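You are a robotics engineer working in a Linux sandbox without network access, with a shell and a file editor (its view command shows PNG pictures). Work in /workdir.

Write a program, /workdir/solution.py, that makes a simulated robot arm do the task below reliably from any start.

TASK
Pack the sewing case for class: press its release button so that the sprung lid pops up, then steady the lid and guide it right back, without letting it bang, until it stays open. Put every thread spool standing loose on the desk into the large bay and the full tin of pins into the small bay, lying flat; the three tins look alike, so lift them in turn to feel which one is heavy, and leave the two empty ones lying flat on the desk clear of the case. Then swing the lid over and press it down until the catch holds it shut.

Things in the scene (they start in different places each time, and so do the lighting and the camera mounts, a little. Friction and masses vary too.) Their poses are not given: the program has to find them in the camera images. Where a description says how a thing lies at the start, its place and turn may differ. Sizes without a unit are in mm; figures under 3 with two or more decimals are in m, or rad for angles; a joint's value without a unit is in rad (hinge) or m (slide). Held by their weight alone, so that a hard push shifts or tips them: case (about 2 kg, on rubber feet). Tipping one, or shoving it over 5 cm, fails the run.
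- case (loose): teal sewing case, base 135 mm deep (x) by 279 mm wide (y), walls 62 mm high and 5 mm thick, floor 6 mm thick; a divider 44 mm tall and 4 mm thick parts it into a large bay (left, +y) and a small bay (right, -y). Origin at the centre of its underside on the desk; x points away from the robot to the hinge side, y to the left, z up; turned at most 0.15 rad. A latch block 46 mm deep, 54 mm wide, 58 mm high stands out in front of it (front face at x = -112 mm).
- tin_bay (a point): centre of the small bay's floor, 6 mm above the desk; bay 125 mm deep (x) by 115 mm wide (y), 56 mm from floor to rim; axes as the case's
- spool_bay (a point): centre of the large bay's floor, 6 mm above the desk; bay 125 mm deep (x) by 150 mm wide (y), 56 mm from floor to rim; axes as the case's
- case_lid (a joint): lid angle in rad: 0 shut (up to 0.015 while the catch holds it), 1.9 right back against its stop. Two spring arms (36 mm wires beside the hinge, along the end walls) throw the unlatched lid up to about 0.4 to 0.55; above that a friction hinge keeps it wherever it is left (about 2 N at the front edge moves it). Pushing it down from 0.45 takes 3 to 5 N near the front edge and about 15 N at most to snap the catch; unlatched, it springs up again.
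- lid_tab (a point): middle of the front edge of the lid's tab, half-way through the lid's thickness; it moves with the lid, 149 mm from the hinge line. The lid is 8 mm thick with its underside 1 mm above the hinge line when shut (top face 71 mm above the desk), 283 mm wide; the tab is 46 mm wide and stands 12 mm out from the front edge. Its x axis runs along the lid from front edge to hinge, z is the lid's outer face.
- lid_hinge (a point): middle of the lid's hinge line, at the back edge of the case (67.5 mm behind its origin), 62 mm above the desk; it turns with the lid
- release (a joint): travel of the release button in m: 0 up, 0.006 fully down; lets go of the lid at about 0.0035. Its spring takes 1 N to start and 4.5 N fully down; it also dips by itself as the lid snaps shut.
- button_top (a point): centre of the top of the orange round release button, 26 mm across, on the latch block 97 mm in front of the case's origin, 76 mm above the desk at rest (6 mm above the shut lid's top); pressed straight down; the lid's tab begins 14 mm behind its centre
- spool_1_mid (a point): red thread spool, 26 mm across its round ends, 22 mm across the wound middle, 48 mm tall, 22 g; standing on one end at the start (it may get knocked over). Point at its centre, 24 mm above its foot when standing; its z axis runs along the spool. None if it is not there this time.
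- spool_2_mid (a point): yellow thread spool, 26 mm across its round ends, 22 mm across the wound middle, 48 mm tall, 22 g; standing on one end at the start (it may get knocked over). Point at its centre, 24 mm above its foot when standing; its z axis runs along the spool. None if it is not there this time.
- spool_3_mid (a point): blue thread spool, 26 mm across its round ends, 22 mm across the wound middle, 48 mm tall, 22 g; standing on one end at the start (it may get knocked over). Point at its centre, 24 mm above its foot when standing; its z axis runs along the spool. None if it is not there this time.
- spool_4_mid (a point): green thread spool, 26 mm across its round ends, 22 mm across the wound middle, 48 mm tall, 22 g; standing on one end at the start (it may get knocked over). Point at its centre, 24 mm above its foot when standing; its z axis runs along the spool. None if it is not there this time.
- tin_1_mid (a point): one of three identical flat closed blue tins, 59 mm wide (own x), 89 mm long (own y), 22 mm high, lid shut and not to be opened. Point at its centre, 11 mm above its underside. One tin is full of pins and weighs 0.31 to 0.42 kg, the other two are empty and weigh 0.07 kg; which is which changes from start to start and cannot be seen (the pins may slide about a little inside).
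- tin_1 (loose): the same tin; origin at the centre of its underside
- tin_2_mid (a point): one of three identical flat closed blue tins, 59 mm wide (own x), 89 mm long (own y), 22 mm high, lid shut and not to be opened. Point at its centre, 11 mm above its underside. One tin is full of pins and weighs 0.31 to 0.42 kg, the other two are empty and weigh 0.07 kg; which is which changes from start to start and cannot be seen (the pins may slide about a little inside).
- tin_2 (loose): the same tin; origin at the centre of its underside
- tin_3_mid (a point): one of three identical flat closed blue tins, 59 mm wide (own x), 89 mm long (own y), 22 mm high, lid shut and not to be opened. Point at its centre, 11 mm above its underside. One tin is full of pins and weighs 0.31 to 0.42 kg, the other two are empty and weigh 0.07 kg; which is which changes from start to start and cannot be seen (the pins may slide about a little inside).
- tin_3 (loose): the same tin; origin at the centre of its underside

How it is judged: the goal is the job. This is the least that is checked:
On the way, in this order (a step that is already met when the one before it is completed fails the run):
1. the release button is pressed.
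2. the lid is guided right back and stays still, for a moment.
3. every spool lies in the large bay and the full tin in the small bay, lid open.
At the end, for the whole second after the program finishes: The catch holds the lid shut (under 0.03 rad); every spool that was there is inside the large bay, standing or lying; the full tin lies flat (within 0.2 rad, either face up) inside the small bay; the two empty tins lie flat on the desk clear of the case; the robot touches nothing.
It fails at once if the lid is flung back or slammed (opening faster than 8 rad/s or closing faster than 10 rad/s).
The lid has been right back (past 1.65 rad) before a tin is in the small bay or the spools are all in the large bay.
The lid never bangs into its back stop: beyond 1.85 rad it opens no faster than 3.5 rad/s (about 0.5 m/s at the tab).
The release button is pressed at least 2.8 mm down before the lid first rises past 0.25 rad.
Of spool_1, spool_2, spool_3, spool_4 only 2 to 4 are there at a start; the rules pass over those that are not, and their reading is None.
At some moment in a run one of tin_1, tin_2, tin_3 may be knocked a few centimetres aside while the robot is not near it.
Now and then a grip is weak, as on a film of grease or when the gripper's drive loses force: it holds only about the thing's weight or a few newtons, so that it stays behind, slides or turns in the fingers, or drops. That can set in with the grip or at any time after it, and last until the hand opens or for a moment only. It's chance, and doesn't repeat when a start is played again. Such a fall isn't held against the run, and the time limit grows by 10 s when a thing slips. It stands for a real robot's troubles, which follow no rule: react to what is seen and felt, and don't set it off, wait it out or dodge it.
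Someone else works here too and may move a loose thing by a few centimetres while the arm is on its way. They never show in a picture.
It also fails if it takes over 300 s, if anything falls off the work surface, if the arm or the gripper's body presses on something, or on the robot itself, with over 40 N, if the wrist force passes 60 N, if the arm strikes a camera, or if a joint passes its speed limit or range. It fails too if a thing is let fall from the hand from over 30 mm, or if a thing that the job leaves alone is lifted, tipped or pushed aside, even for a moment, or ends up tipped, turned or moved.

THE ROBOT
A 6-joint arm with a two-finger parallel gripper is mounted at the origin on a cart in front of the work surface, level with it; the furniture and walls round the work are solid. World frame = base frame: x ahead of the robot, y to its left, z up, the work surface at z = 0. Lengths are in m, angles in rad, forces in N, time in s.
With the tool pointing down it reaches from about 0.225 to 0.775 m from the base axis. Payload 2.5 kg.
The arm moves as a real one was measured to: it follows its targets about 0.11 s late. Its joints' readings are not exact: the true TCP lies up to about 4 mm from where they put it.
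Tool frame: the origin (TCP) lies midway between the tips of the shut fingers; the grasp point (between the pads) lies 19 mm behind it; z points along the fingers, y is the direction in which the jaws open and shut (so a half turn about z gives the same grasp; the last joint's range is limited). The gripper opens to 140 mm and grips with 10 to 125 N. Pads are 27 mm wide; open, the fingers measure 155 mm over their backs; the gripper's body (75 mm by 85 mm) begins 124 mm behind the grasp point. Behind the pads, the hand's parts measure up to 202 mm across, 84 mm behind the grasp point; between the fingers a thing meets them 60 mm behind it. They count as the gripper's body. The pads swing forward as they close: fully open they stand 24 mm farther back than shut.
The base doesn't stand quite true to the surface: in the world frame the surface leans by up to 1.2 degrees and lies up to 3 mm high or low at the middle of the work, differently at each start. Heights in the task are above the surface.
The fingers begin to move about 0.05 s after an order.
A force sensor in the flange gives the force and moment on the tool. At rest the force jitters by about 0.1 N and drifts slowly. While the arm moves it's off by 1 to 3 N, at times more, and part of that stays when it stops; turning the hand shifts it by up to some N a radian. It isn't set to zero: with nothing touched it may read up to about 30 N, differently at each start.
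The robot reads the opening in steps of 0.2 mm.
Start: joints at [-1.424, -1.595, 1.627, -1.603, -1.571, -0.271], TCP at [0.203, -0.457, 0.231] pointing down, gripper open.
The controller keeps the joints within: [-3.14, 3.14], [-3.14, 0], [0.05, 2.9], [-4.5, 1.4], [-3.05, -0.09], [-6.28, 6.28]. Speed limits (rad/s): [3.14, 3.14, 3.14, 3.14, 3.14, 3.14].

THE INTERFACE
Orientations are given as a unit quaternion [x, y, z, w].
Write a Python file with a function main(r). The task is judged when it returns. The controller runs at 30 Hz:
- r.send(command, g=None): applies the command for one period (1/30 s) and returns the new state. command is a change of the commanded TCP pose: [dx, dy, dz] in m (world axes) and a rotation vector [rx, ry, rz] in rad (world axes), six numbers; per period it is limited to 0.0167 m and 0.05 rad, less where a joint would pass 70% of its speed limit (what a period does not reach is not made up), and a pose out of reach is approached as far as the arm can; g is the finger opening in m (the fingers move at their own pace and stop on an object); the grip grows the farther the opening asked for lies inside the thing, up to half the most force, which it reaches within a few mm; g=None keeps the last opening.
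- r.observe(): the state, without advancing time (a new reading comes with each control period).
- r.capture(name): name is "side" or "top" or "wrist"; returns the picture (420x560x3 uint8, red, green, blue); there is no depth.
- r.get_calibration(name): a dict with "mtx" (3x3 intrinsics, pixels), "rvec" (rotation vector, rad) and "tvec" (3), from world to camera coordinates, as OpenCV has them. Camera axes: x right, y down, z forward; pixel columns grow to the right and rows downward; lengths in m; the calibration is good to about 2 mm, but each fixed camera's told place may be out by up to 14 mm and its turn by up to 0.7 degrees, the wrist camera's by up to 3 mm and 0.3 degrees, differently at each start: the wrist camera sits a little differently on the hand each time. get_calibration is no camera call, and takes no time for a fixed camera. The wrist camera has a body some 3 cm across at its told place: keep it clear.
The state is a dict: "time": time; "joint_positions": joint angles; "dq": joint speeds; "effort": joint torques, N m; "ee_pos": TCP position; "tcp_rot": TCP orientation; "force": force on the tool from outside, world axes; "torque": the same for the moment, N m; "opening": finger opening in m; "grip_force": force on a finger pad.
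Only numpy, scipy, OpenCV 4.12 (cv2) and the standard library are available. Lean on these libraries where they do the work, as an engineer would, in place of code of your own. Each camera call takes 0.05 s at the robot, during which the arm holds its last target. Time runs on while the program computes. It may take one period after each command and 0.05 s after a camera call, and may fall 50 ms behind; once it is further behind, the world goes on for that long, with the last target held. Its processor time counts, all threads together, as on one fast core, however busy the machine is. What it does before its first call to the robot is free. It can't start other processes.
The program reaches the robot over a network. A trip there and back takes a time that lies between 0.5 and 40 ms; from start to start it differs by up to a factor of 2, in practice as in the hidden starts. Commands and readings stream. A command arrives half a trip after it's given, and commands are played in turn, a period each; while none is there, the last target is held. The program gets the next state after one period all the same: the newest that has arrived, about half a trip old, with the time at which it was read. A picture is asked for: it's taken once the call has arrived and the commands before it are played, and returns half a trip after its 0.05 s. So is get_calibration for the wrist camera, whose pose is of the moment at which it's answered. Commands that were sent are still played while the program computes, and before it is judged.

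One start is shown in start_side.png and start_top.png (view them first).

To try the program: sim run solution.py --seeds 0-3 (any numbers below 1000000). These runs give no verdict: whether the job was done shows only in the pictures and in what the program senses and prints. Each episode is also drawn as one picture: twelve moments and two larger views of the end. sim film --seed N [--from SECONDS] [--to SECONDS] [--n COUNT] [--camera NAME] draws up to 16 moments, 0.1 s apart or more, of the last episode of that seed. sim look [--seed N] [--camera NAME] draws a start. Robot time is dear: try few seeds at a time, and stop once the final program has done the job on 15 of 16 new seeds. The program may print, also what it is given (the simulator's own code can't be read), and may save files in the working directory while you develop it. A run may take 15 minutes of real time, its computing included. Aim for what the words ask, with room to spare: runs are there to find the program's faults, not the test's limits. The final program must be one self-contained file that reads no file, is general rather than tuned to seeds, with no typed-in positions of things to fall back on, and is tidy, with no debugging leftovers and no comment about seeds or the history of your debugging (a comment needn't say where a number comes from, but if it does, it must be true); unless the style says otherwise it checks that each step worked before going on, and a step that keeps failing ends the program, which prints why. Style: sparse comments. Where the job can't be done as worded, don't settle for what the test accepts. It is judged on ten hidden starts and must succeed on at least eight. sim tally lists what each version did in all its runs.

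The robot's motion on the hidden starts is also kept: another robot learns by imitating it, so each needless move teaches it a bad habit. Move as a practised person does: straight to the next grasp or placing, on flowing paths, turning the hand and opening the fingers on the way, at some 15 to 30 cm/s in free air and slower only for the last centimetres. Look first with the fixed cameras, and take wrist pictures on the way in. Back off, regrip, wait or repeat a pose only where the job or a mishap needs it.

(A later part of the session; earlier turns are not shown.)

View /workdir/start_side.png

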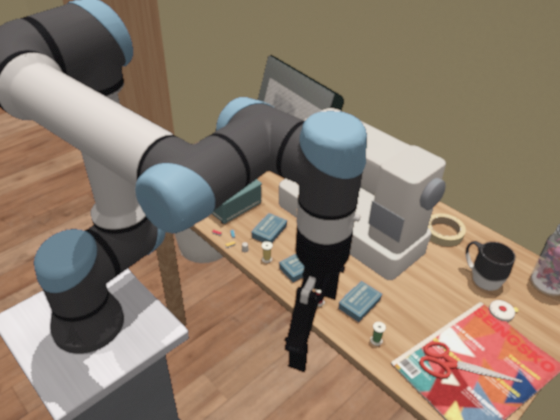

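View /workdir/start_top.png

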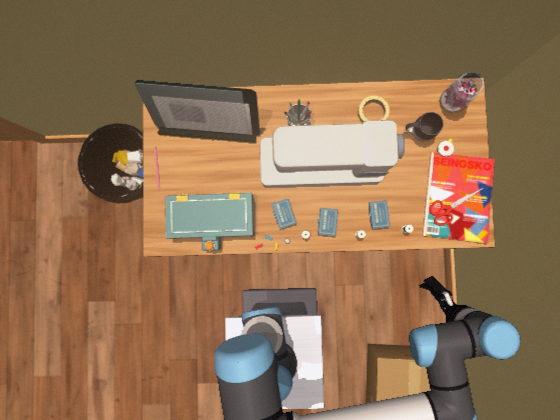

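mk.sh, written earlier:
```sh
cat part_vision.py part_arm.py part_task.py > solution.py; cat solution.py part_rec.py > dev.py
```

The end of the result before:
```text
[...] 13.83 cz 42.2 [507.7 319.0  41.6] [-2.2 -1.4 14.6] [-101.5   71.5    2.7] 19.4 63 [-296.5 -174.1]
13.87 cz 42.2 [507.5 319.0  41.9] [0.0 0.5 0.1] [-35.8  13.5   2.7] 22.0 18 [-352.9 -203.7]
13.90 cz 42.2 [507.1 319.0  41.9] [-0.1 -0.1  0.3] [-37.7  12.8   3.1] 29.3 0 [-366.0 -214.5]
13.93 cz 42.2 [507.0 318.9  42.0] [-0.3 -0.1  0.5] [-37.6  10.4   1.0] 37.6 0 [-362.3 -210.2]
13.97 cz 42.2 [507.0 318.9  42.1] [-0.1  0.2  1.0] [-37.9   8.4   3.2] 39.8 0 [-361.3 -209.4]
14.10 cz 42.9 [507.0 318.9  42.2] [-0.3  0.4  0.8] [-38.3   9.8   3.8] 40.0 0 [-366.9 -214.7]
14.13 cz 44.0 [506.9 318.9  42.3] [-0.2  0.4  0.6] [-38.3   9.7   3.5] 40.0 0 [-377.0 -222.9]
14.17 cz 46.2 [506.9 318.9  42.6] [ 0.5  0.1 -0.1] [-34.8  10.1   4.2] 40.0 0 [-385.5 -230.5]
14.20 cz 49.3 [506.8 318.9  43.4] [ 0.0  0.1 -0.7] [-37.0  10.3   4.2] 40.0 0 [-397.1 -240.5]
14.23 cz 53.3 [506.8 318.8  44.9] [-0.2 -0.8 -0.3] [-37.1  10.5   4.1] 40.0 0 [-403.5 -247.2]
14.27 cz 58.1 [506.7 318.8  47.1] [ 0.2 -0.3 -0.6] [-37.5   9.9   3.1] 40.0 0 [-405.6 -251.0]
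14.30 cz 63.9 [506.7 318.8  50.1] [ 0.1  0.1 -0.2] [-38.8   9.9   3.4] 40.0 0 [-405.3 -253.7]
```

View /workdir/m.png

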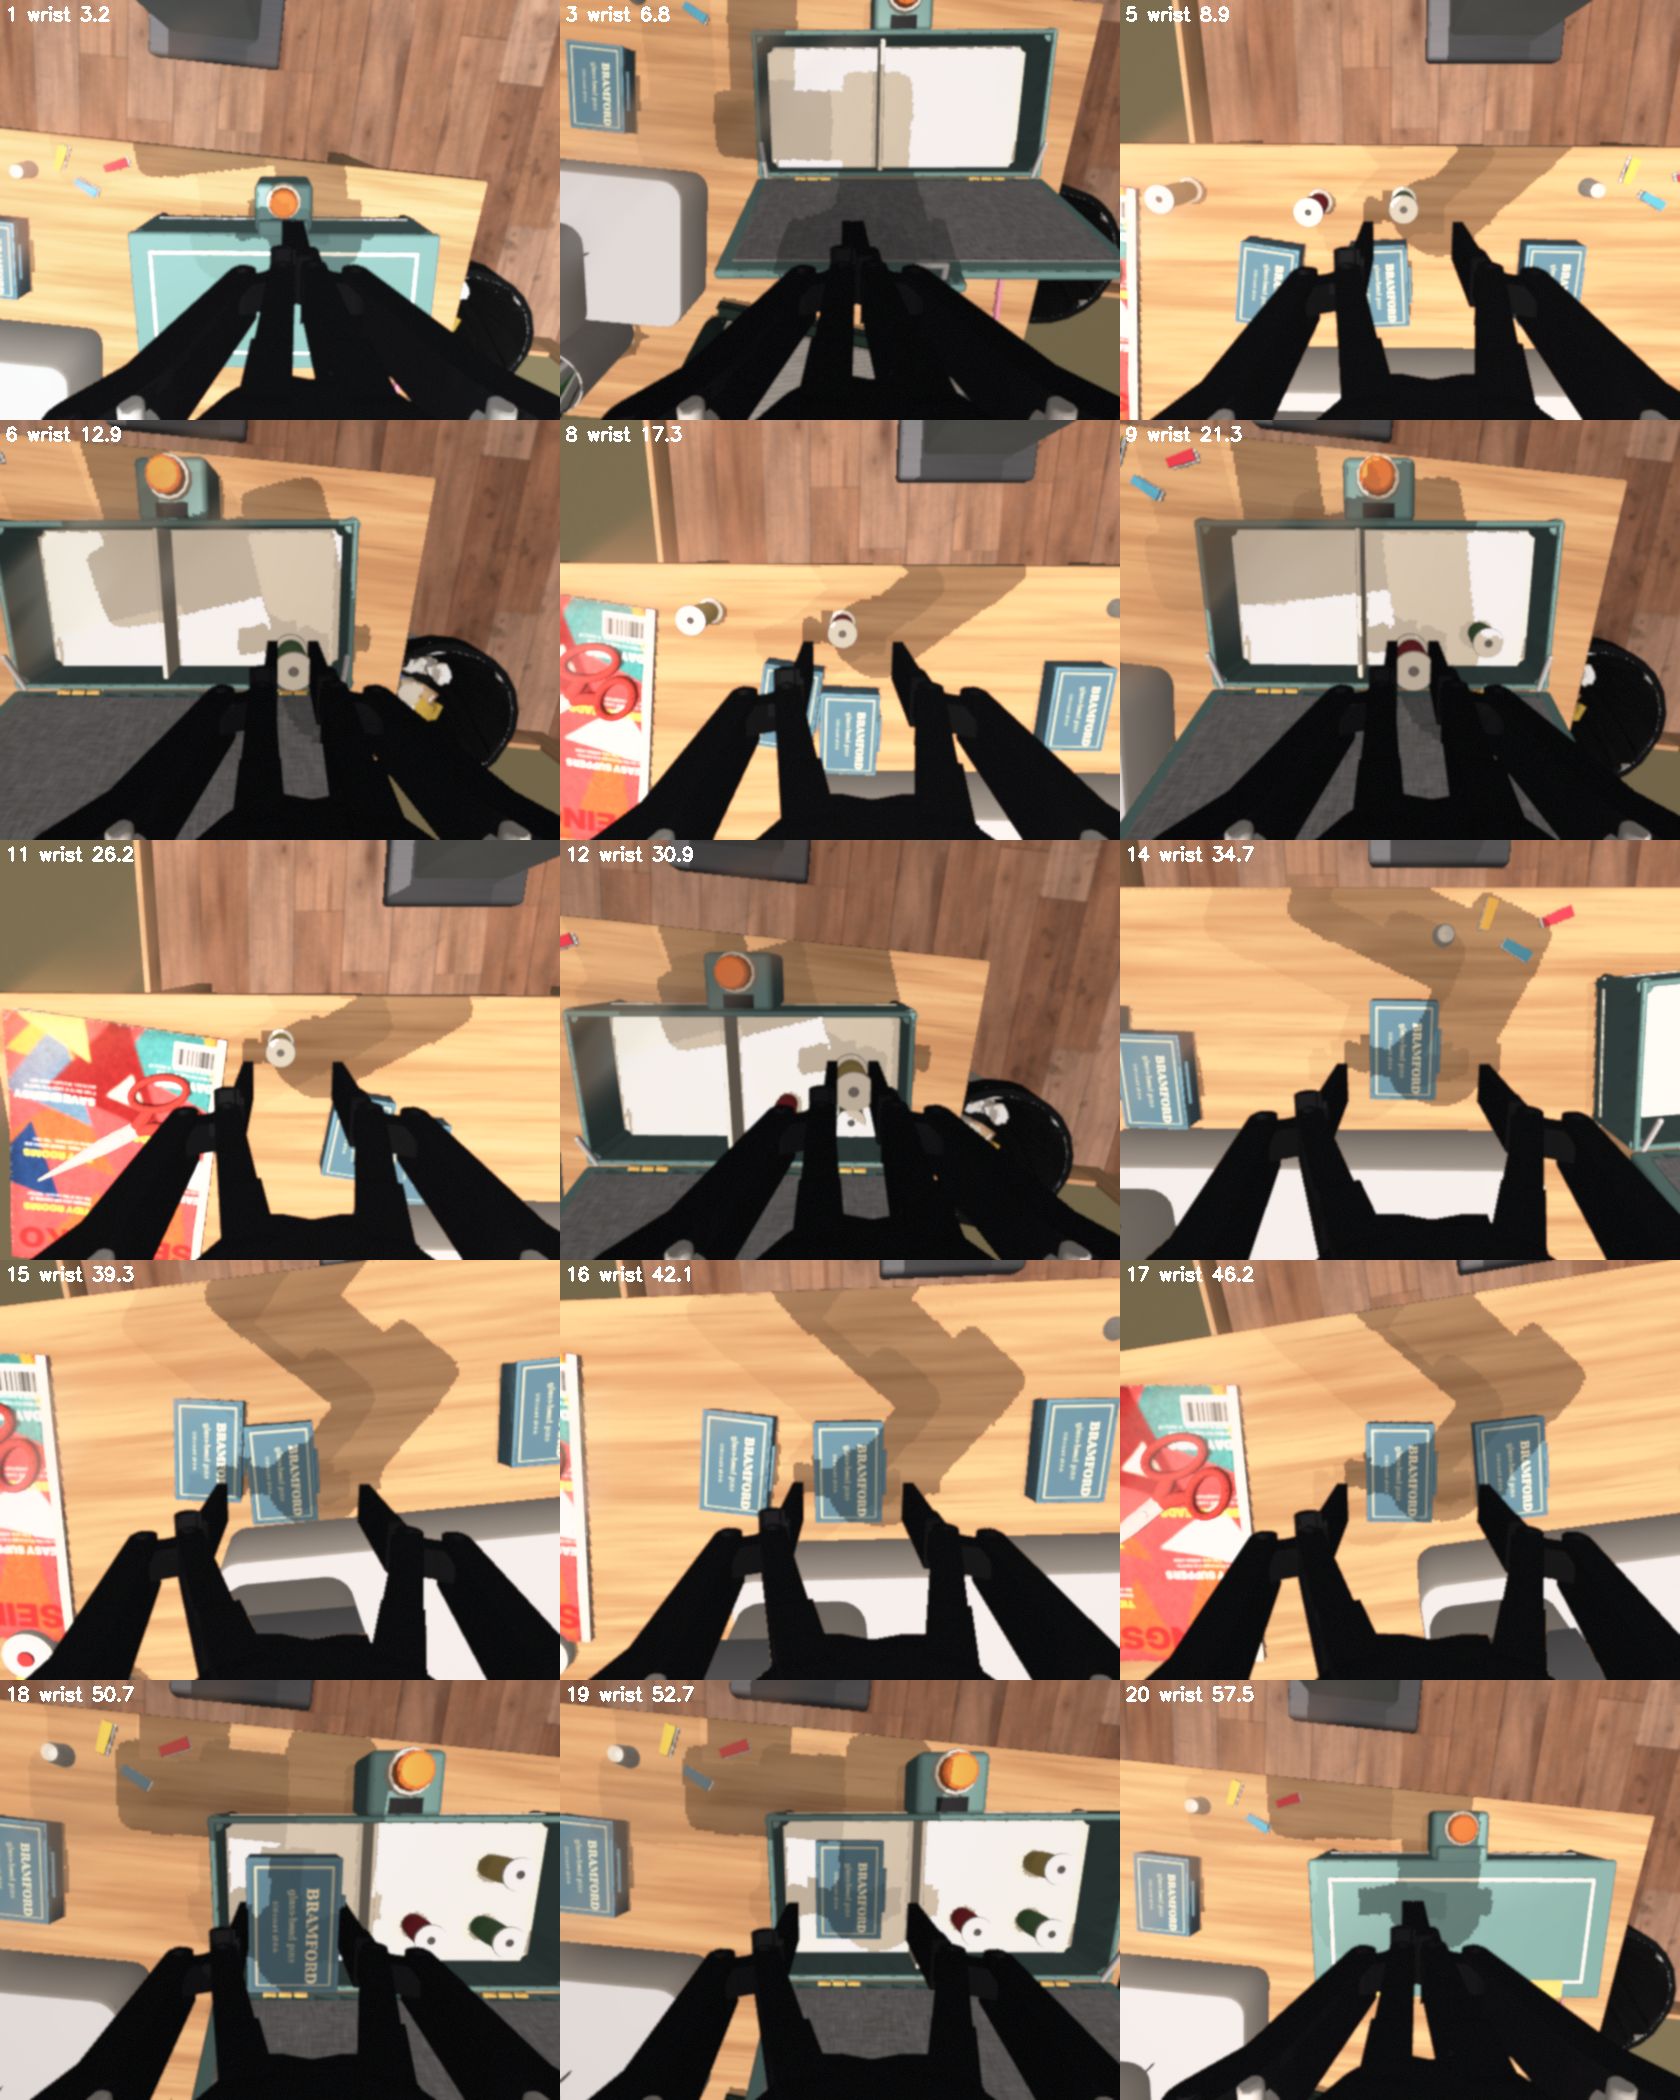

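```bash
cd /workdir; python3 - <<'E'
import re,ast,collections
s=open('solution.py').read(); t=ast.parse(s)
names=collections.Counter(re.findall(r'[A-Za-z_]\w*',s))
defs=set()
for n in ast.walk(t):
    if isinstance(n,(ast.FunctionDef,ast.ClassDef)): defs.add(n.name)
    if isinstance(n,ast.Name) and isinstance(n.ctx,ast.Store): defs.add(n.id)
    if isinstance(n,ast.Attribute) and isinstance(n.ctx,ast.Store): defs.add(n.attr)
    if isinstance(n,ast.alias): defs.add(n.name)
print([d for d in defs if names[d]<2])
for f in ast.walk(t):
    if isinstance(f,ast.FunctionDef):
        st={n.id for n in ast.walk(f) if isinstance(n,ast.Name) and isinstance(n.ctx,ast.Store)}|{a.arg for a in f.args.args}
        ld={n.id for n in ast.walk(f) if isinstance(n,ast.Name) and isinstance(n.ctx,ast.Load)}
        if st-ld-{'_','self'}: print(f.name,st-ld)
E
awk 'length>120' solution.py; grep -n DBG solution.py; wc -l solution.py; sed -n '/def stow_full_tin/,$p' solution.py
```

```text
['main', 'numpy']
1298 solution.py
    def stow_full_tin(self):
        for _ in range(12):
            if all(t.weight is not None and not t.full for t in self.tins):
                max(self.tins, key=lambda t: t.weight).weight = None
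            tin = min(self.tins, key=lambda t: (not t.full, t.weight is not None, apart(t.pose, self.arm.pos)))
            obstacles = self.approach_tin(tin)
            options = [(tin.pose[3], TIN_WIDTH, shift) for shift in (0, -0.008, 0.008)]
            grasp = self.choose_grasp(obstacles, tin.pose[:2], options)
            if (grasp.room < 0.002 or self.touches_case(tin)) and self.make_room(tin, obstacles):
                continue
            start = self.lift_tin(tin, grasp)
            if start is None:
                continue
            if not tin.full:
                self.set_down(grasp, start, slide=0.02)
                self.release(grasp.opening)
            elif self.carry_tin(tin, grasp, start):
                return
        raise Failure("the full tin cannot be got into its bay")

    def clear_the_case(self):
        """Move away any empty tin that has been knocked against the case."""
        for _ in range(4):
            tin = next((t for t in self.tins if self.touches_case(t)), None)
            if tin is None:
                return
            obstacles = self.approach_tin(tin)
            if self.touches_case(tin):
                self.make_room(tin, obstacles)
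        raise Failure("an empty tin cannot be got clear of the case")

    def touches_case(self, tin):
        gap = clearance(self.walls(), tin.pose[:2], tin.pose[3], TIN_HALF)
        return gap < 0.01 and not in_bay(TIN_BAY, to_local(self.case, tin.pose))

    def neighbours(self, tin):
        return np.vstack([footprint(t.pose, 0, TIN_HALF) for t in self.tins if t is not tin])

    def fit_tin(self, view, tin, guess, least_outline):
        """Refine a tin's pose by its outline; returns whether enough of that was seen."""
        offset = self.seen_case_z - self.desk.z(self.at_case(BUTTON))
        others = case_parts(self.case, self.lid) + [tin_parts(t.pose)[0] for t in self.tins if t is not tin]
        guess = np.r_[guess[:2], self.ground(guess) + offset, guess[3]]
        pose, agreed = fit_outline(view, tin_parts, guess, (0.01, 0.01, 0.002, 0.1), 0, others)
        if agreed < least_outline or abs(pose[2] - offset - self.desk.z(pose)) > 0.012:
            return False
        tin.pose = pose
        if agreed > 0.2:
            self.desk.learn(pose, pose[2] - offset, 0.0025)
        return True

    def see_tin(self, view, tin, centre, half):
        """Update a tin's pose from a wrist picture; returns whether it is there."""
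        merged = clearance(self.neighbours(tin), tin.pose[:2], tin.pose[3], TIN_HALF) < 0.015
        if merged and self.fit_tin(view, tin, tin.pose, 0.13):
            return True
        poses = [p for p in find_flat_tins(view, centre, half, self.ground(centre))
                 if all(apart(p, t.pose) > 0.045 for t in self.tins if t is not tin)]
        if poses:
            tin.pose = min(poses, key=lambda p: apart(p, tin.pose))
            self.fit_tin(view, tin, tin.pose, 0.2)
        return bool(poses)

    def approach_tin(self, tin):
        """Move above a tin and look at it; returns the obstacles round it."""
        arm = self.arm
        for _ in range(5):
            expected = tin.pose
            arm.move(self.route(expected, 0.085), yaw=expected[3], turning=(0.15, 1), end_speed=self.PASSING,
                     opening=TIN_WIDTH + 0.026, late=self.rise_to_clear())
            view = arm.look("wrist")
            if not self.see_tin(view, tin, expected, 0.12):
                self.look_for_tin(tin, expected)
            elif apart(tin.pose, expected) < 0.025:
                seen = self.obstacles(view, tin.pose[:2], self.ground(tin.pose), tin_parts(tin.pose)[0])
                return np.vstack([seen, self.neighbours(tin)])
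        raise Failure("a tin is never where it was last seen")

    def look_for_tin(self, tin, xy):
        view = self.look_wide(xy[:2] + (0.02, 0))
        if not self.see_tin(view, tin, self.arm.pos[:2] - (0.03, 0), (0.14, 0.22)):
            last_seen = tin.pose
            self.step_aside()
            if tin.pose is last_seen:
                raise Failure("a tin is not to be seen lying flat where it went")

    def make_room(self, tin, obstacles):
        """Slide a hemmed-in tin into the open under the fingertips; returns False if there is nowhere better."""
        xy, yaw = tin.pose[:2], tin.pose[3]

        def room(shift):
            on_the_way = clearance(obstacles, xy + 0.4 * shift, yaw, TIN_HALF) + 0.01
            there = clearance(obstacles, xy + shift, yaw, TIN_HALF + (0.004, 0.013 + FINGER_THICKNESS))
            return min(on_the_way, there, 0.008) - 0.05 * np.linalg.norm(shift)

        angles = yaw + np.linspace(0.45, 1.55, 12) * np.pi
        shift = max((length * turn(a)[:2, 0] for length in (0.025, 0.04, 0.055) for a in angles), key=room)
        if room(shift) < -0.012 or in_bay(TIN_BAY, to_local(self.case, xy)):
            return False
        print("The tin is hemmed in; sliding it into the open.")
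        arm = self.arm
        top = self.desk.above(xy, TIN_HEIGHT)
        arm.move([top + 0.03 * UP, top + 0.008 * UP], yaw=yaw, speed=0.12, end_speed=0.015, blend=0.01,
                 opening=0.022, bump=8)
        if not arm.move([top - 0.008 * UP], speed=0.015, stop=lambda: arm.push()[2] > 2):
            arm.drag(shift, 12)
            tin.pose = np.r_[arm.pos[:2], tin.pose[2:]]
        return True

    def lift_tin(self, tin, grasp):
        """Grasp a tin, lift it a little and weigh it; returns where the hand took it, or None."""
        arm = self.arm
        if self.reach_down(grasp, self.ground(tin.pose) + 0.003):
            start = arm.pos
            for _ in range(3):
                unloaded = arm.free_force[2]
                if not self.close_on(grasp):
                    break
                arm.move([start + 0.02 * UP], speed=0.1, bump=35, stop=self.weak)
                arm.hold(0.4 if tin.weight is None else 0.1, until=self.weak)
                if self.lost(grasp):
                    break
                if not self.weak():
                    if tin.weight is None:
                        # The wrist joint carries the load on an arm of 0.1 m, and reads steadier than the sensor.
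                        by_joint = (self.empty_hand_effort - arm.mean("effort", 5)[3]) / 0.1
                        tin.weight = 0.7 * by_joint + 0.3 * (unloaded - arm.mean("force", 7)[2])
                        print(f"This tin weighs {tin.weight:.1f} N.")
                    arm.tare(3)
                    return start
                if not self.let_go_again(grasp, start):
                    break
        self.back_off(grasp)
        return None

    def carry_tin(self, tin, grasp, start):
        """Take the lifted tin to the small bay; returns whether it then lies flat in it."""
        arm = self.arm
        height = start[2] - self.ground(start)
        middle = TIN_BAY.centre + ((grasp.xy - tin.pose[:2]) @ turn(grasp.yaw)[:2, 0], 0)
        early = None
        for _ in range(2):
            if not arm.move(self.route(self.at_case(np.r_[middle, 0]), height + 0.074, lid_limit=0.012),
                            yaw=self.case[3], turning=(0.15, 0.85), end_speed=self.PASSING, blend=0.03,
                            stop=lambda: self.lost(grasp)):
                break
            self.track_case(arm.look("wrist"))
            rest = self.at_case(np.r_[middle, FLOOR + height])
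            self.set_down(grasp, rest, slide=0.025)
            early = arm.pos[2] - rest[2]
            if early < 0.028 or self.lost(grasp):
                break

        felt_flat = False
        if self.lost(grasp):
            print("The tin slipped out of the fingers.")
            arm.brake()
            view = self.look_wide(arm.at[:2] + (0.02, 0))
        elif early is None or early > 0.04:
            self.put_back(grasp, start)
            return False
        else:
            felt_flat = abs(early) < 0.004
            self.release(TIN_WIDTH + 0.012)
            arm.move([self.desk.above(arm.pos, 0.115)], end_speed=0.08, bump=35)
            view = arm.look("wrist")
        tin.pose = np.r_[self.at_case(np.r_[TIN_BAY.centre, 0]) if felt_flat else arm.pos, self.case[3]]
        if not self.see_tin(view, tin, arm.pos[:2] - (0.03, 0), (0.14, 0.22)) and not felt_flat:
            self.look_for_tin(tin, arm.pos)
        if not in_bay(TIN_BAY, to_local(self.case, tin_parts(tin.pose)[0]), 0.005).all():
            return False
        nearest = min((t for t in self.tins if t is not tin), key=lambda t: apart(t.pose, self.case))
        self.see_tin(view, nearest, nearest.pose, 0.11)
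        return True


def main(r):
    try:
        Job(r).run()
    except Failure as failure:
        print("Stopped:", failure)
    else:
        print("The case is packed and shut.")
```

```bash
cd /workdir; python3 - <<'E'
s=open('part_task.py').read()
s=s.replace('''                arm.move([start + 0.02 * UP], speed=0.1, bump=35, stop=self.weak)
''','''                lifted = arm.move([start + 0.02 * UP], speed=0.1, bump=35, stop=self.weak)
''').replace("                if not self.weak():\n","                if lifted and not self.weak():\n")
open('part_task.py','w').write(s)
E
sh mk.sh; grep -c '^def \|^class ' solution.py; grep '^def \|^class \|^    def ' solution.py | sort | uniq -d; sim run solution.py --seeds 301-304 2>&1 | tail -70
```

```text
53
    def __init__(self, robot):
seed 301: ran (51.31 s, 0.14 s of it while the program computed)
  peaks (forces smoothed over 0.04 s; joint_speed as a share of its limit): {'wrist_N': 23.2, 'joint_speed': 0.58}; upsets: ['spool_1 was moved 23 mm at 1.6 s']
  printed:
    The lid stands at 1.89 rad.
    All 4 spools are in the large bay.
    This tin weighs 3.8 N.
    The case is packed and shut.
seed 302: ran (48.58 s, 0.11 s of it while the program computed)
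  peaks (forces smoothed over 0.04 s; joint_speed as a share of its limit): {'wrist_N': 23.8, 'joint_speed': 0.58}; upsets: ['case was moved 35 mm at 2.7 s']
  printed:
    The lid stands at 1.89 rad.
    All 2 spools are in the large bay.
    This tin weighs 0.8 N.
    This tin weighs 0.7 N.
    This tin weighs 3.4 N.
    The case is packed and shut.
seed 303: ran (44.37 s, 0.13 s of it while the program computed)
  peaks (forces smoothed over 0.04 s; joint_speed as a share of its limit): {'wrist_N': 20.49, 'joint_speed': 0.58}
  printed:
    The lid stands at 1.89 rad.
    All 3 spools are in the large bay.
    This tin weighs 3.4 N.
    The case is packed and shut.
seed 304: ran (47.43 s, 0.08 s of it while the program computed)
  peaks (forces smoothed over 0.04 s; joint_speed as a share of its limit): {'wrist_N': 22.44, 'joint_speed': 0.58}
  printed:
    The lid stands at 1.84 rad.
    All 2 spools are in the large bay.
    This tin weighs 0.8 N.
    This tin weighs 1.0 N.
    This tin weighs 3.4 N.
    The case is packed and shut.
seed 301 drawn, picture: /workdir/pics/film_38_301.png
seed 302 drawn, picture: /workdir/pics/film_38_302.png
seed 303 drawn, picture: /workdir/pics/film_38_303.png
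seed 304 drawn, picture: /workdir/pics/film_38_304.png
4 run
```

```bash
cd /workdir; cat > ends.py <<'E'
import sys,glob,cv2,numpy as np,os
rows=[]
for s in sys.argv[1:]:
    f=max(glob.glob(f'pics/film_*_{s}.png'),key=os.path.getmtime); im=cv2.imread(f)
    late=np.vstack([im[450:675,300:600],im[450:675,600:900]])
    r=np.hstack([late,im[675:1125]]); cv2.putText(r,s,(310,40),0,1,(255,255,255),2); rows.append(r)
cv2.imwrite('m.png',np.vstack(rows))
E
python3 ends.py 301 302 303 304
```

View /workdir/m.png

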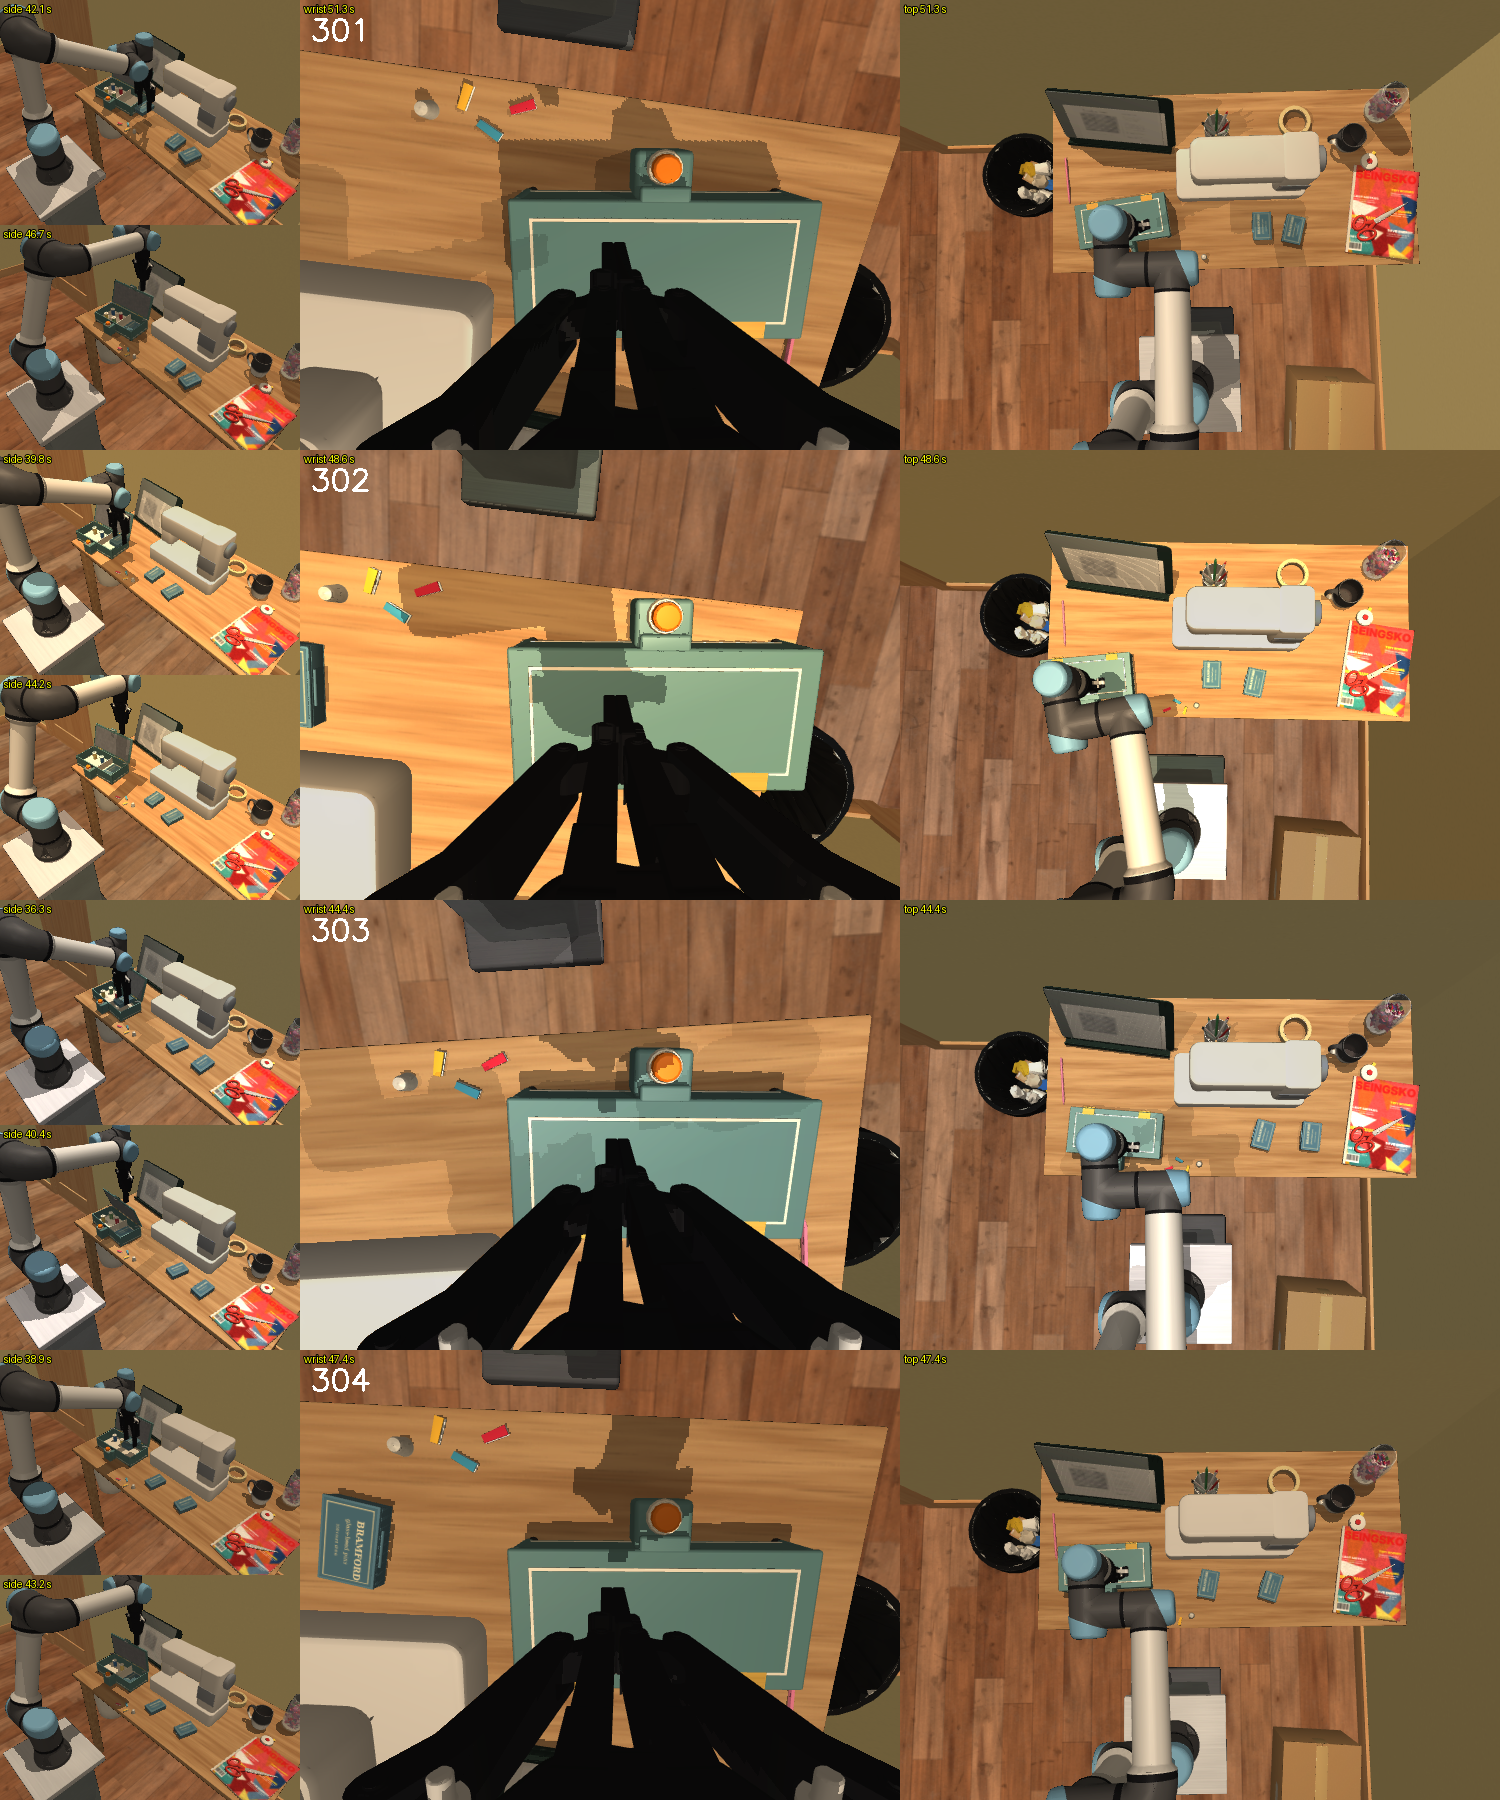

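```bash
cd /workdir; sim run solution.py --seeds 305-308 2>&1 | grep -v drawn; python3 ends.py 305 306 307 308
```

View /workdir/m.png

```text
seed 305: ran (47.18 s, 0.07 s of it while the program computed)
  peaks (forces smoothed over 0.04 s; joint_speed as a share of its limit): {'wrist_N': 27.64, 'joint_speed': 0.58}; upsets: ['case was moved 32 mm at 2.5 s', 'tin_1 knocked at 19.4 s']
  printed:
    The lid stands at 1.79 rad.
    All 3 spools are in the large bay.
    This tin weighs 4.0 N.
    The case is packed and shut.
seed 306: ran (63.73 s, 0.12 s of it while the program computed)
  peaks (forces smoothed over 0.04 s; joint_speed as a share of its limit): {'wrist_N': 23.03, 'joint_speed': 0.58}; upsets: ['spool_1 was moved 31 mm at 1.2 s']
  printed:
    The lid stands at 1.89 rad.
    The grip is weak; gripping again.
    All 4 spools are in the large bay.
    This tin weighs 0.6 N.
    This tin weighs 0.8 N.
    This tin weighs 4.3 N.
    The case is packed and shut.
seed 307: ran (51.51 s, 0.07 s of it while the program computed)
  peaks (forces smoothed over 0.04 s; joint_speed as a share of its limit): {'wrist_N': 21.92, 'joint_speed': 0.58}
  printed:
    The lid stands at 1.84 rad.
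    All 3 spools are in the large bay.
    The grip is weak; gripping again.
    This tin weighs 0.9 N.
    This tin weighs 3.5 N.
    The case is packed and shut.
seed 308: ran (57.58 s, 0.07 s of it while the program computed)
  peaks (forces smoothed over 0.04 s; joint_speed as a share of its limit): {'wrist_N': 24.03, 'joint_speed': 0.58}; upsets: ['spool_1 was moved 21 mm at 1.0 s', 'tin_2 knocked at 52.3 s']
  printed:
    The lid stands at 1.89 rad.
    All 3 spools are in the large bay.
    This tin weighs 0.7 N.
    This tin weighs 0.7 N.
    The grip is weak; gripping again.
    This tin weighs 3.0 N.
    The case is packed and shut.
4 run
```

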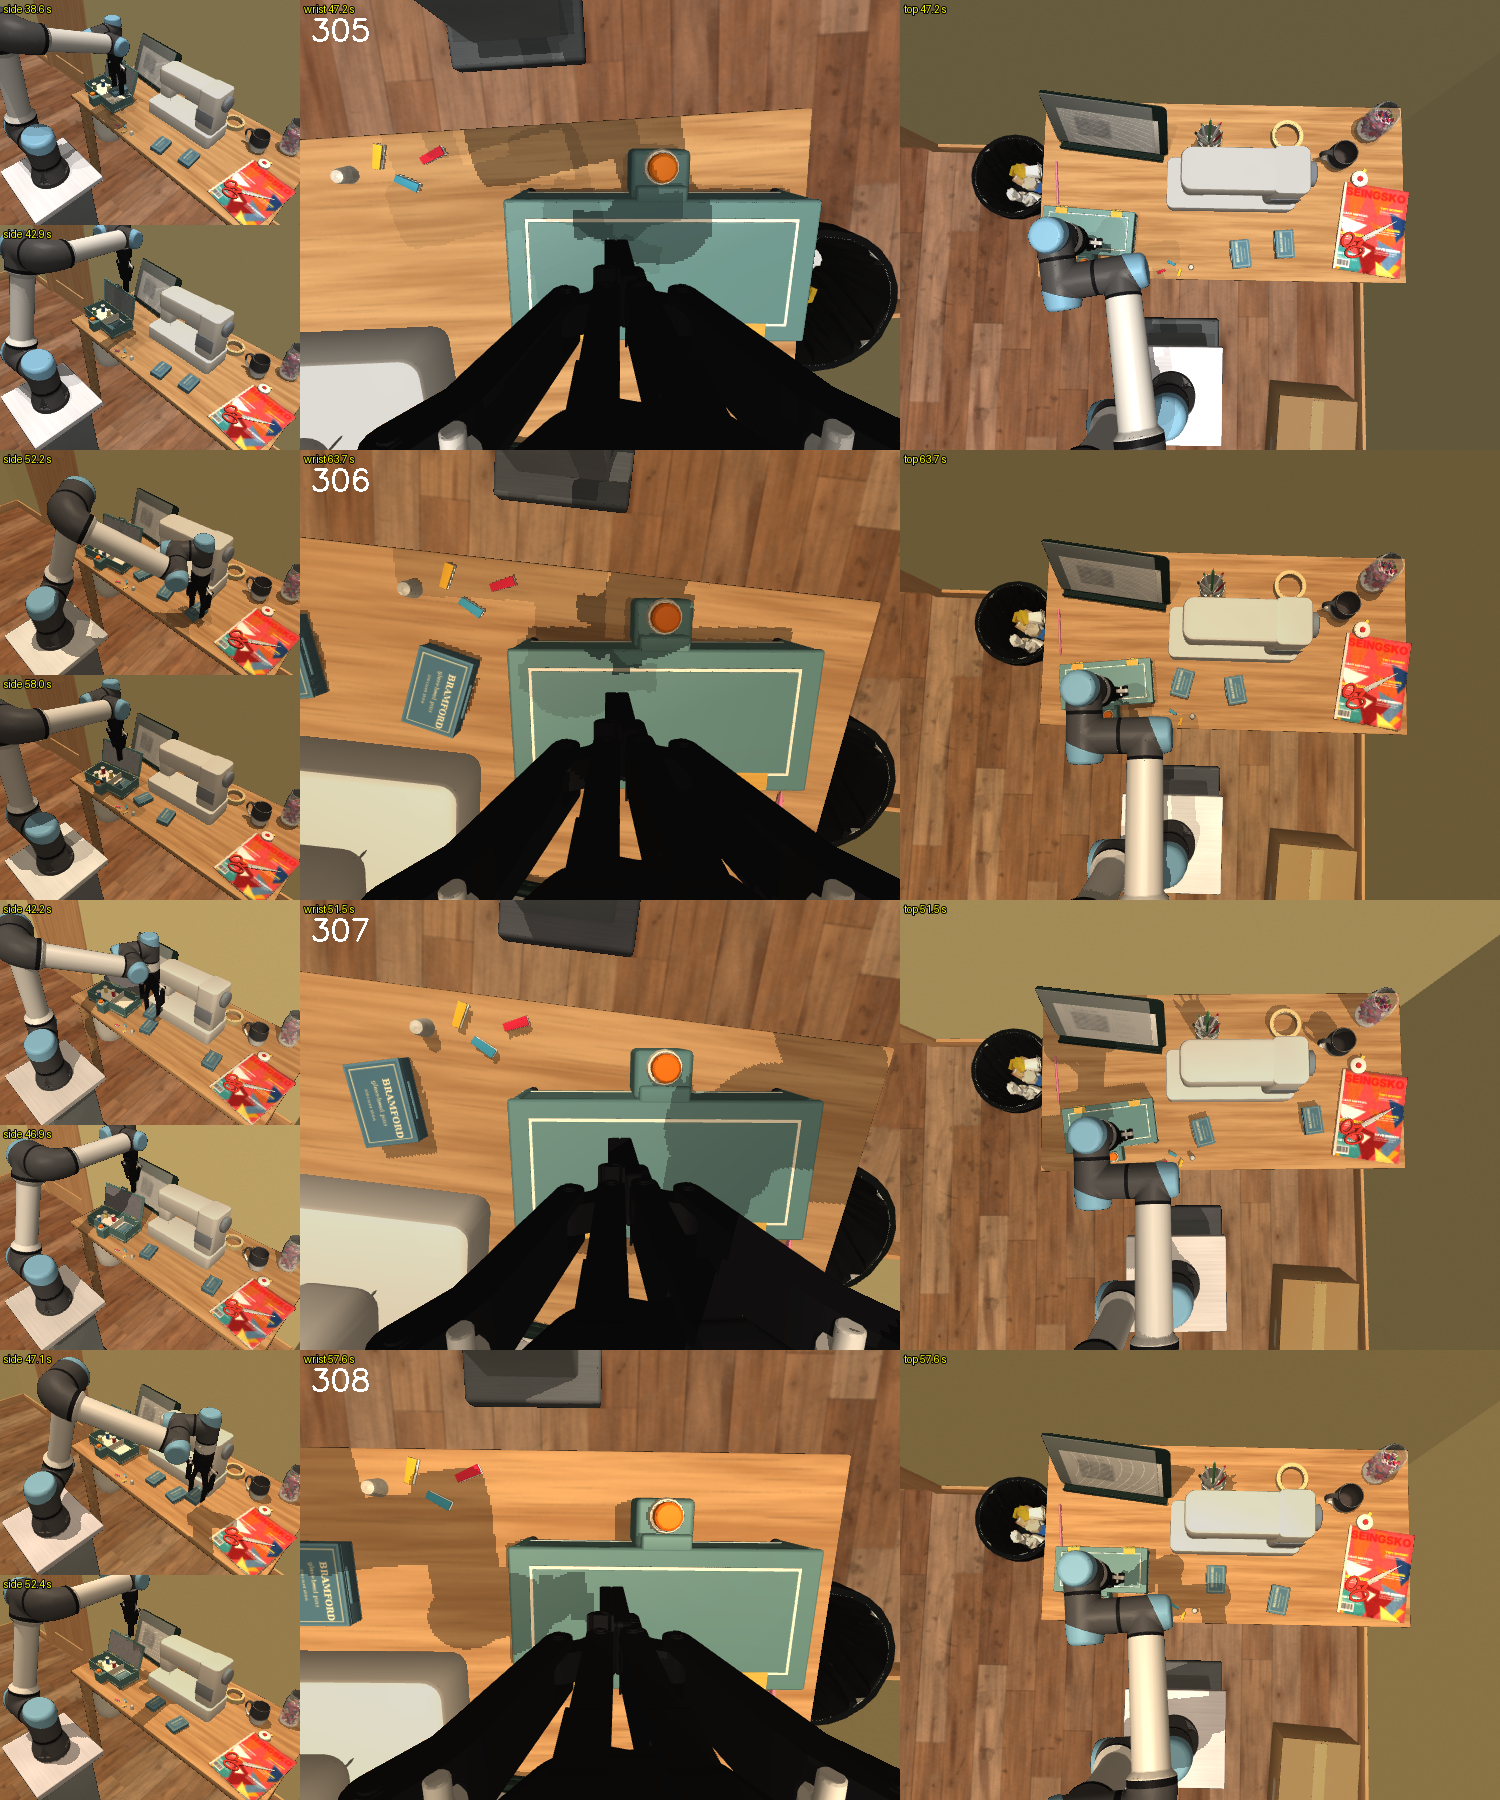

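```bash
cd /workdir; sim run solution.py --seeds 309-312 2>&1 | grep -v drawn; python3 ends.py 309 310 311 312
```

View /workdir/m.png

```text
seed 309: ran (65.98 s, 0.07 s of it while the program computed)
  peaks (forces smoothed over 0.04 s; joint_speed as a share of its limit): {'wrist_N': 36.61, 'joint_speed': 0.58}; upsets: ['tin_1 knocked at 44.3 s']
  printed:
    The lid stands at 1.89 rad.
    The grip is weak; gripping again.
    The grip is weak; gripping again.
    All 3 spools are in the large bay.
    This tin weighs 0.8 N.
    This tin weighs 0.6 N.
    This tin weighs 4.1 N.
    The tin is hemmed in; sliding it into the open.
    The case is packed and shut.
seed 310: ran (43.75 s, 0.05 s of it while the program computed)
  peaks (forces smoothed over 0.04 s; joint_speed as a share of its limit): {'wrist_N': 24.65, 'joint_speed': 0.58}
  printed:
    The lid stands at 1.89 rad.
    All 2 spools are in the large bay.
    This tin weighs 0.8 N.
    This tin weighs 4.2 N.
    The case is packed and shut.
seed 311: ran (62.73 s, 0.09 s of it while the program computed)
  peaks (forces smoothed over 0.04 s; joint_speed as a share of its limit): {'wrist_N': 25.89, 'joint_speed': 0.58}; upsets: ['tin_2 knocked at 37.4 s']
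  printed:
    The lid stands at 1.90 rad.
    The grip is weak; gripping again.
    All 4 spools are in the large bay.
    This tin weighs 0.7 N.
    This tin weighs 3.2 N.
    The case is packed and shut.
seed 312: ran (41.71 s, 0.05 s of it while the program computed)
  peaks (forces smoothed over 0.04 s; joint_speed as a share of its limit): {'wrist_N': 25.55, 'joint_speed': 0.58}; upsets: ['case was moved 31 mm at 3.0 s', 'tin_1 knocked at 22.1 s']
  printed:
    The lid stands at 1.89 rad.
    All 2 spools are in the large bay.
    This tin weighs 1.1 N.
    This tin weighs 3.4 N.
    The case is packed and shut.
4 run
```

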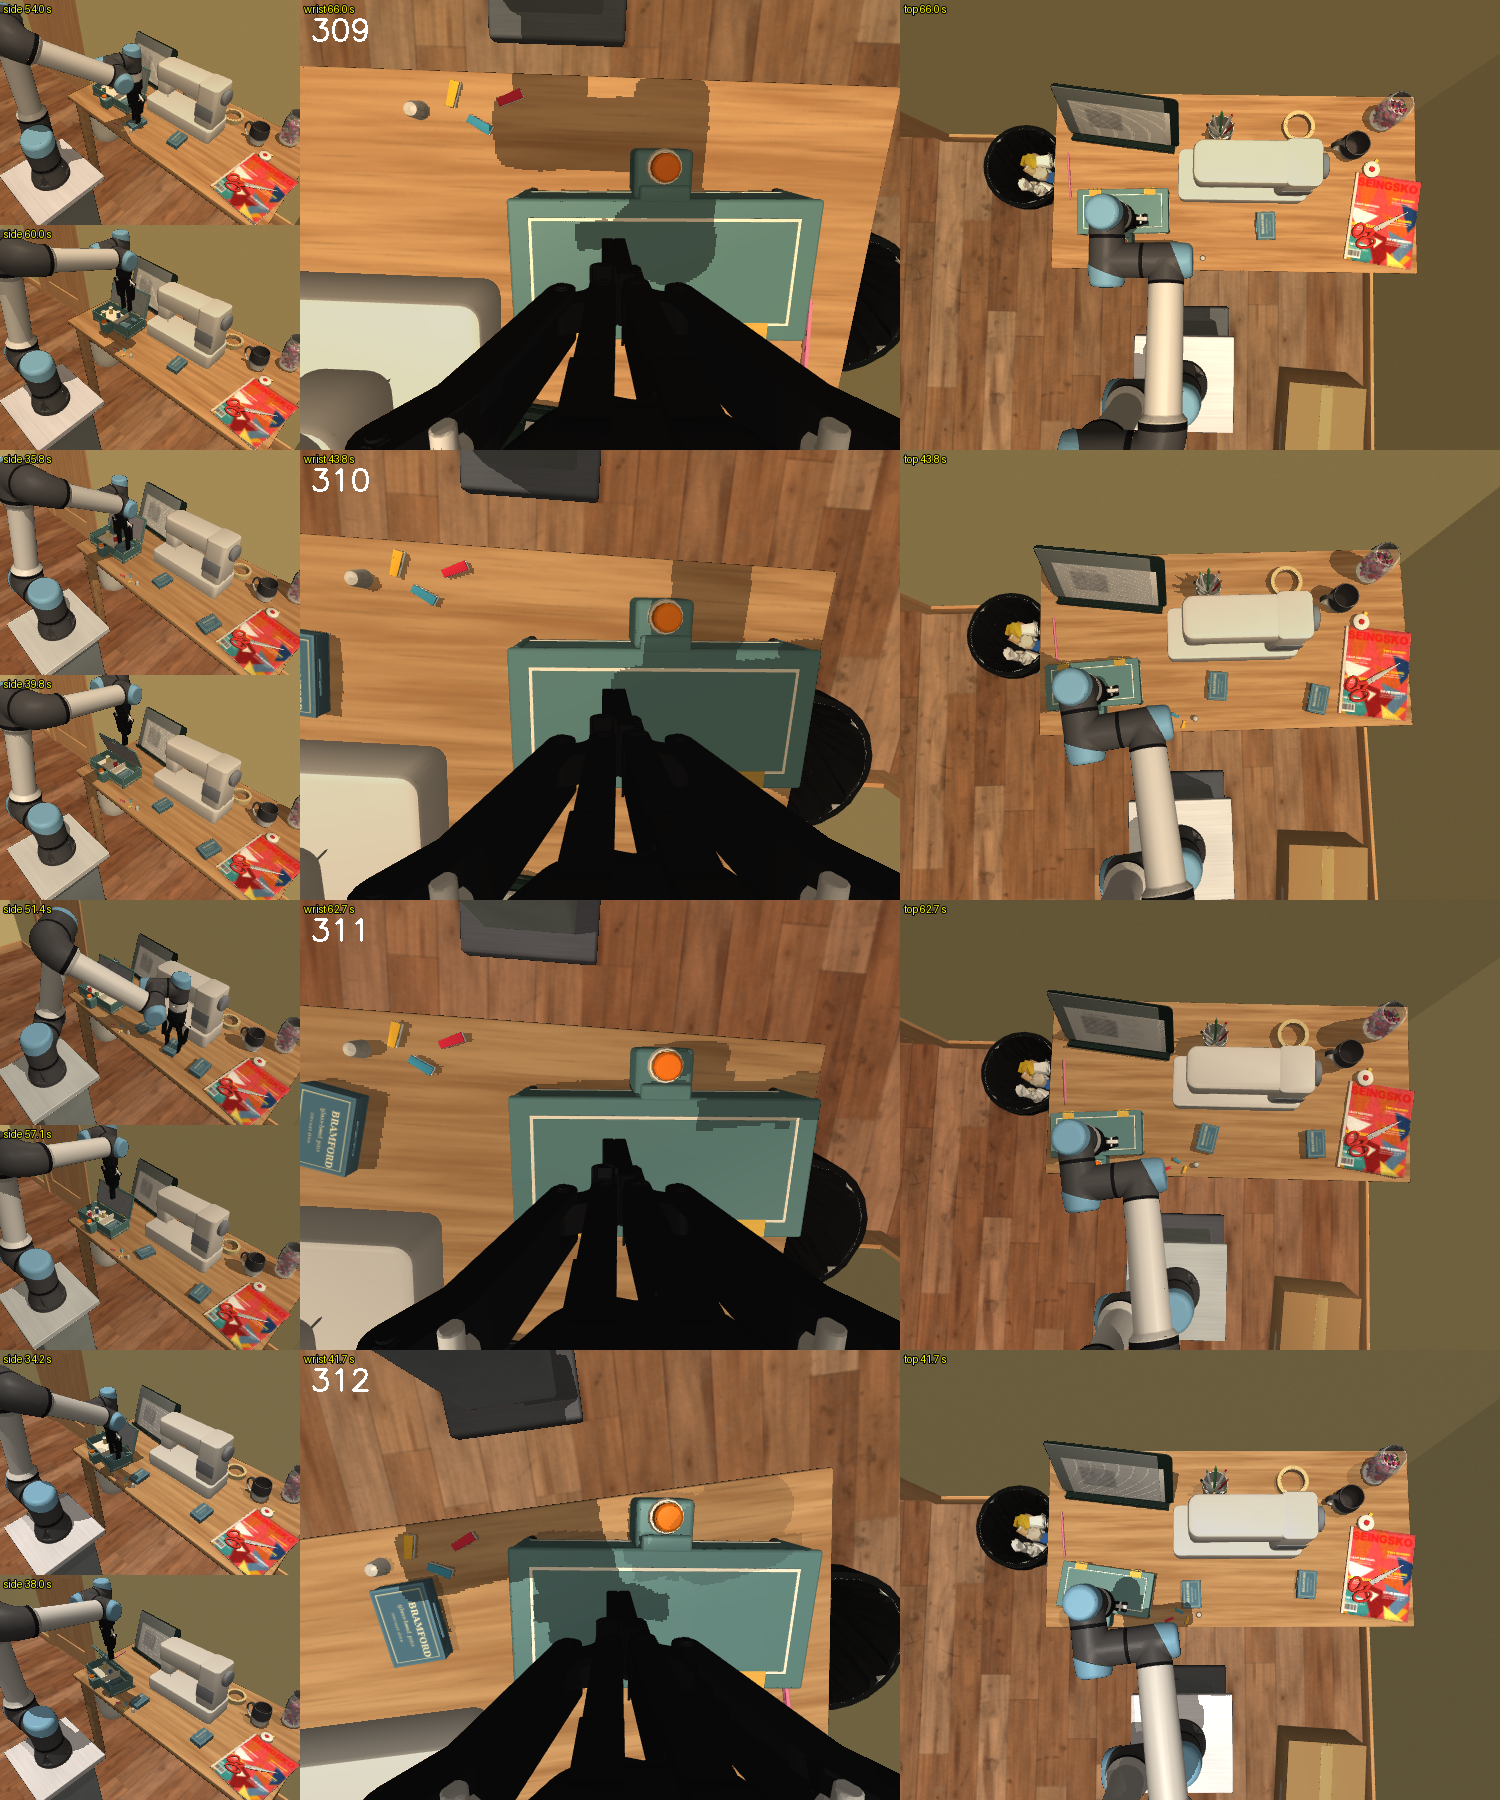

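```bash
cd /workdir; sim film --seed 309 --from 43 --to 61 --n 16 --camera wrist
```

```text
picture: /workdir/pics/part_2_309.png
```

View /workdir/pics/part_2_309.png

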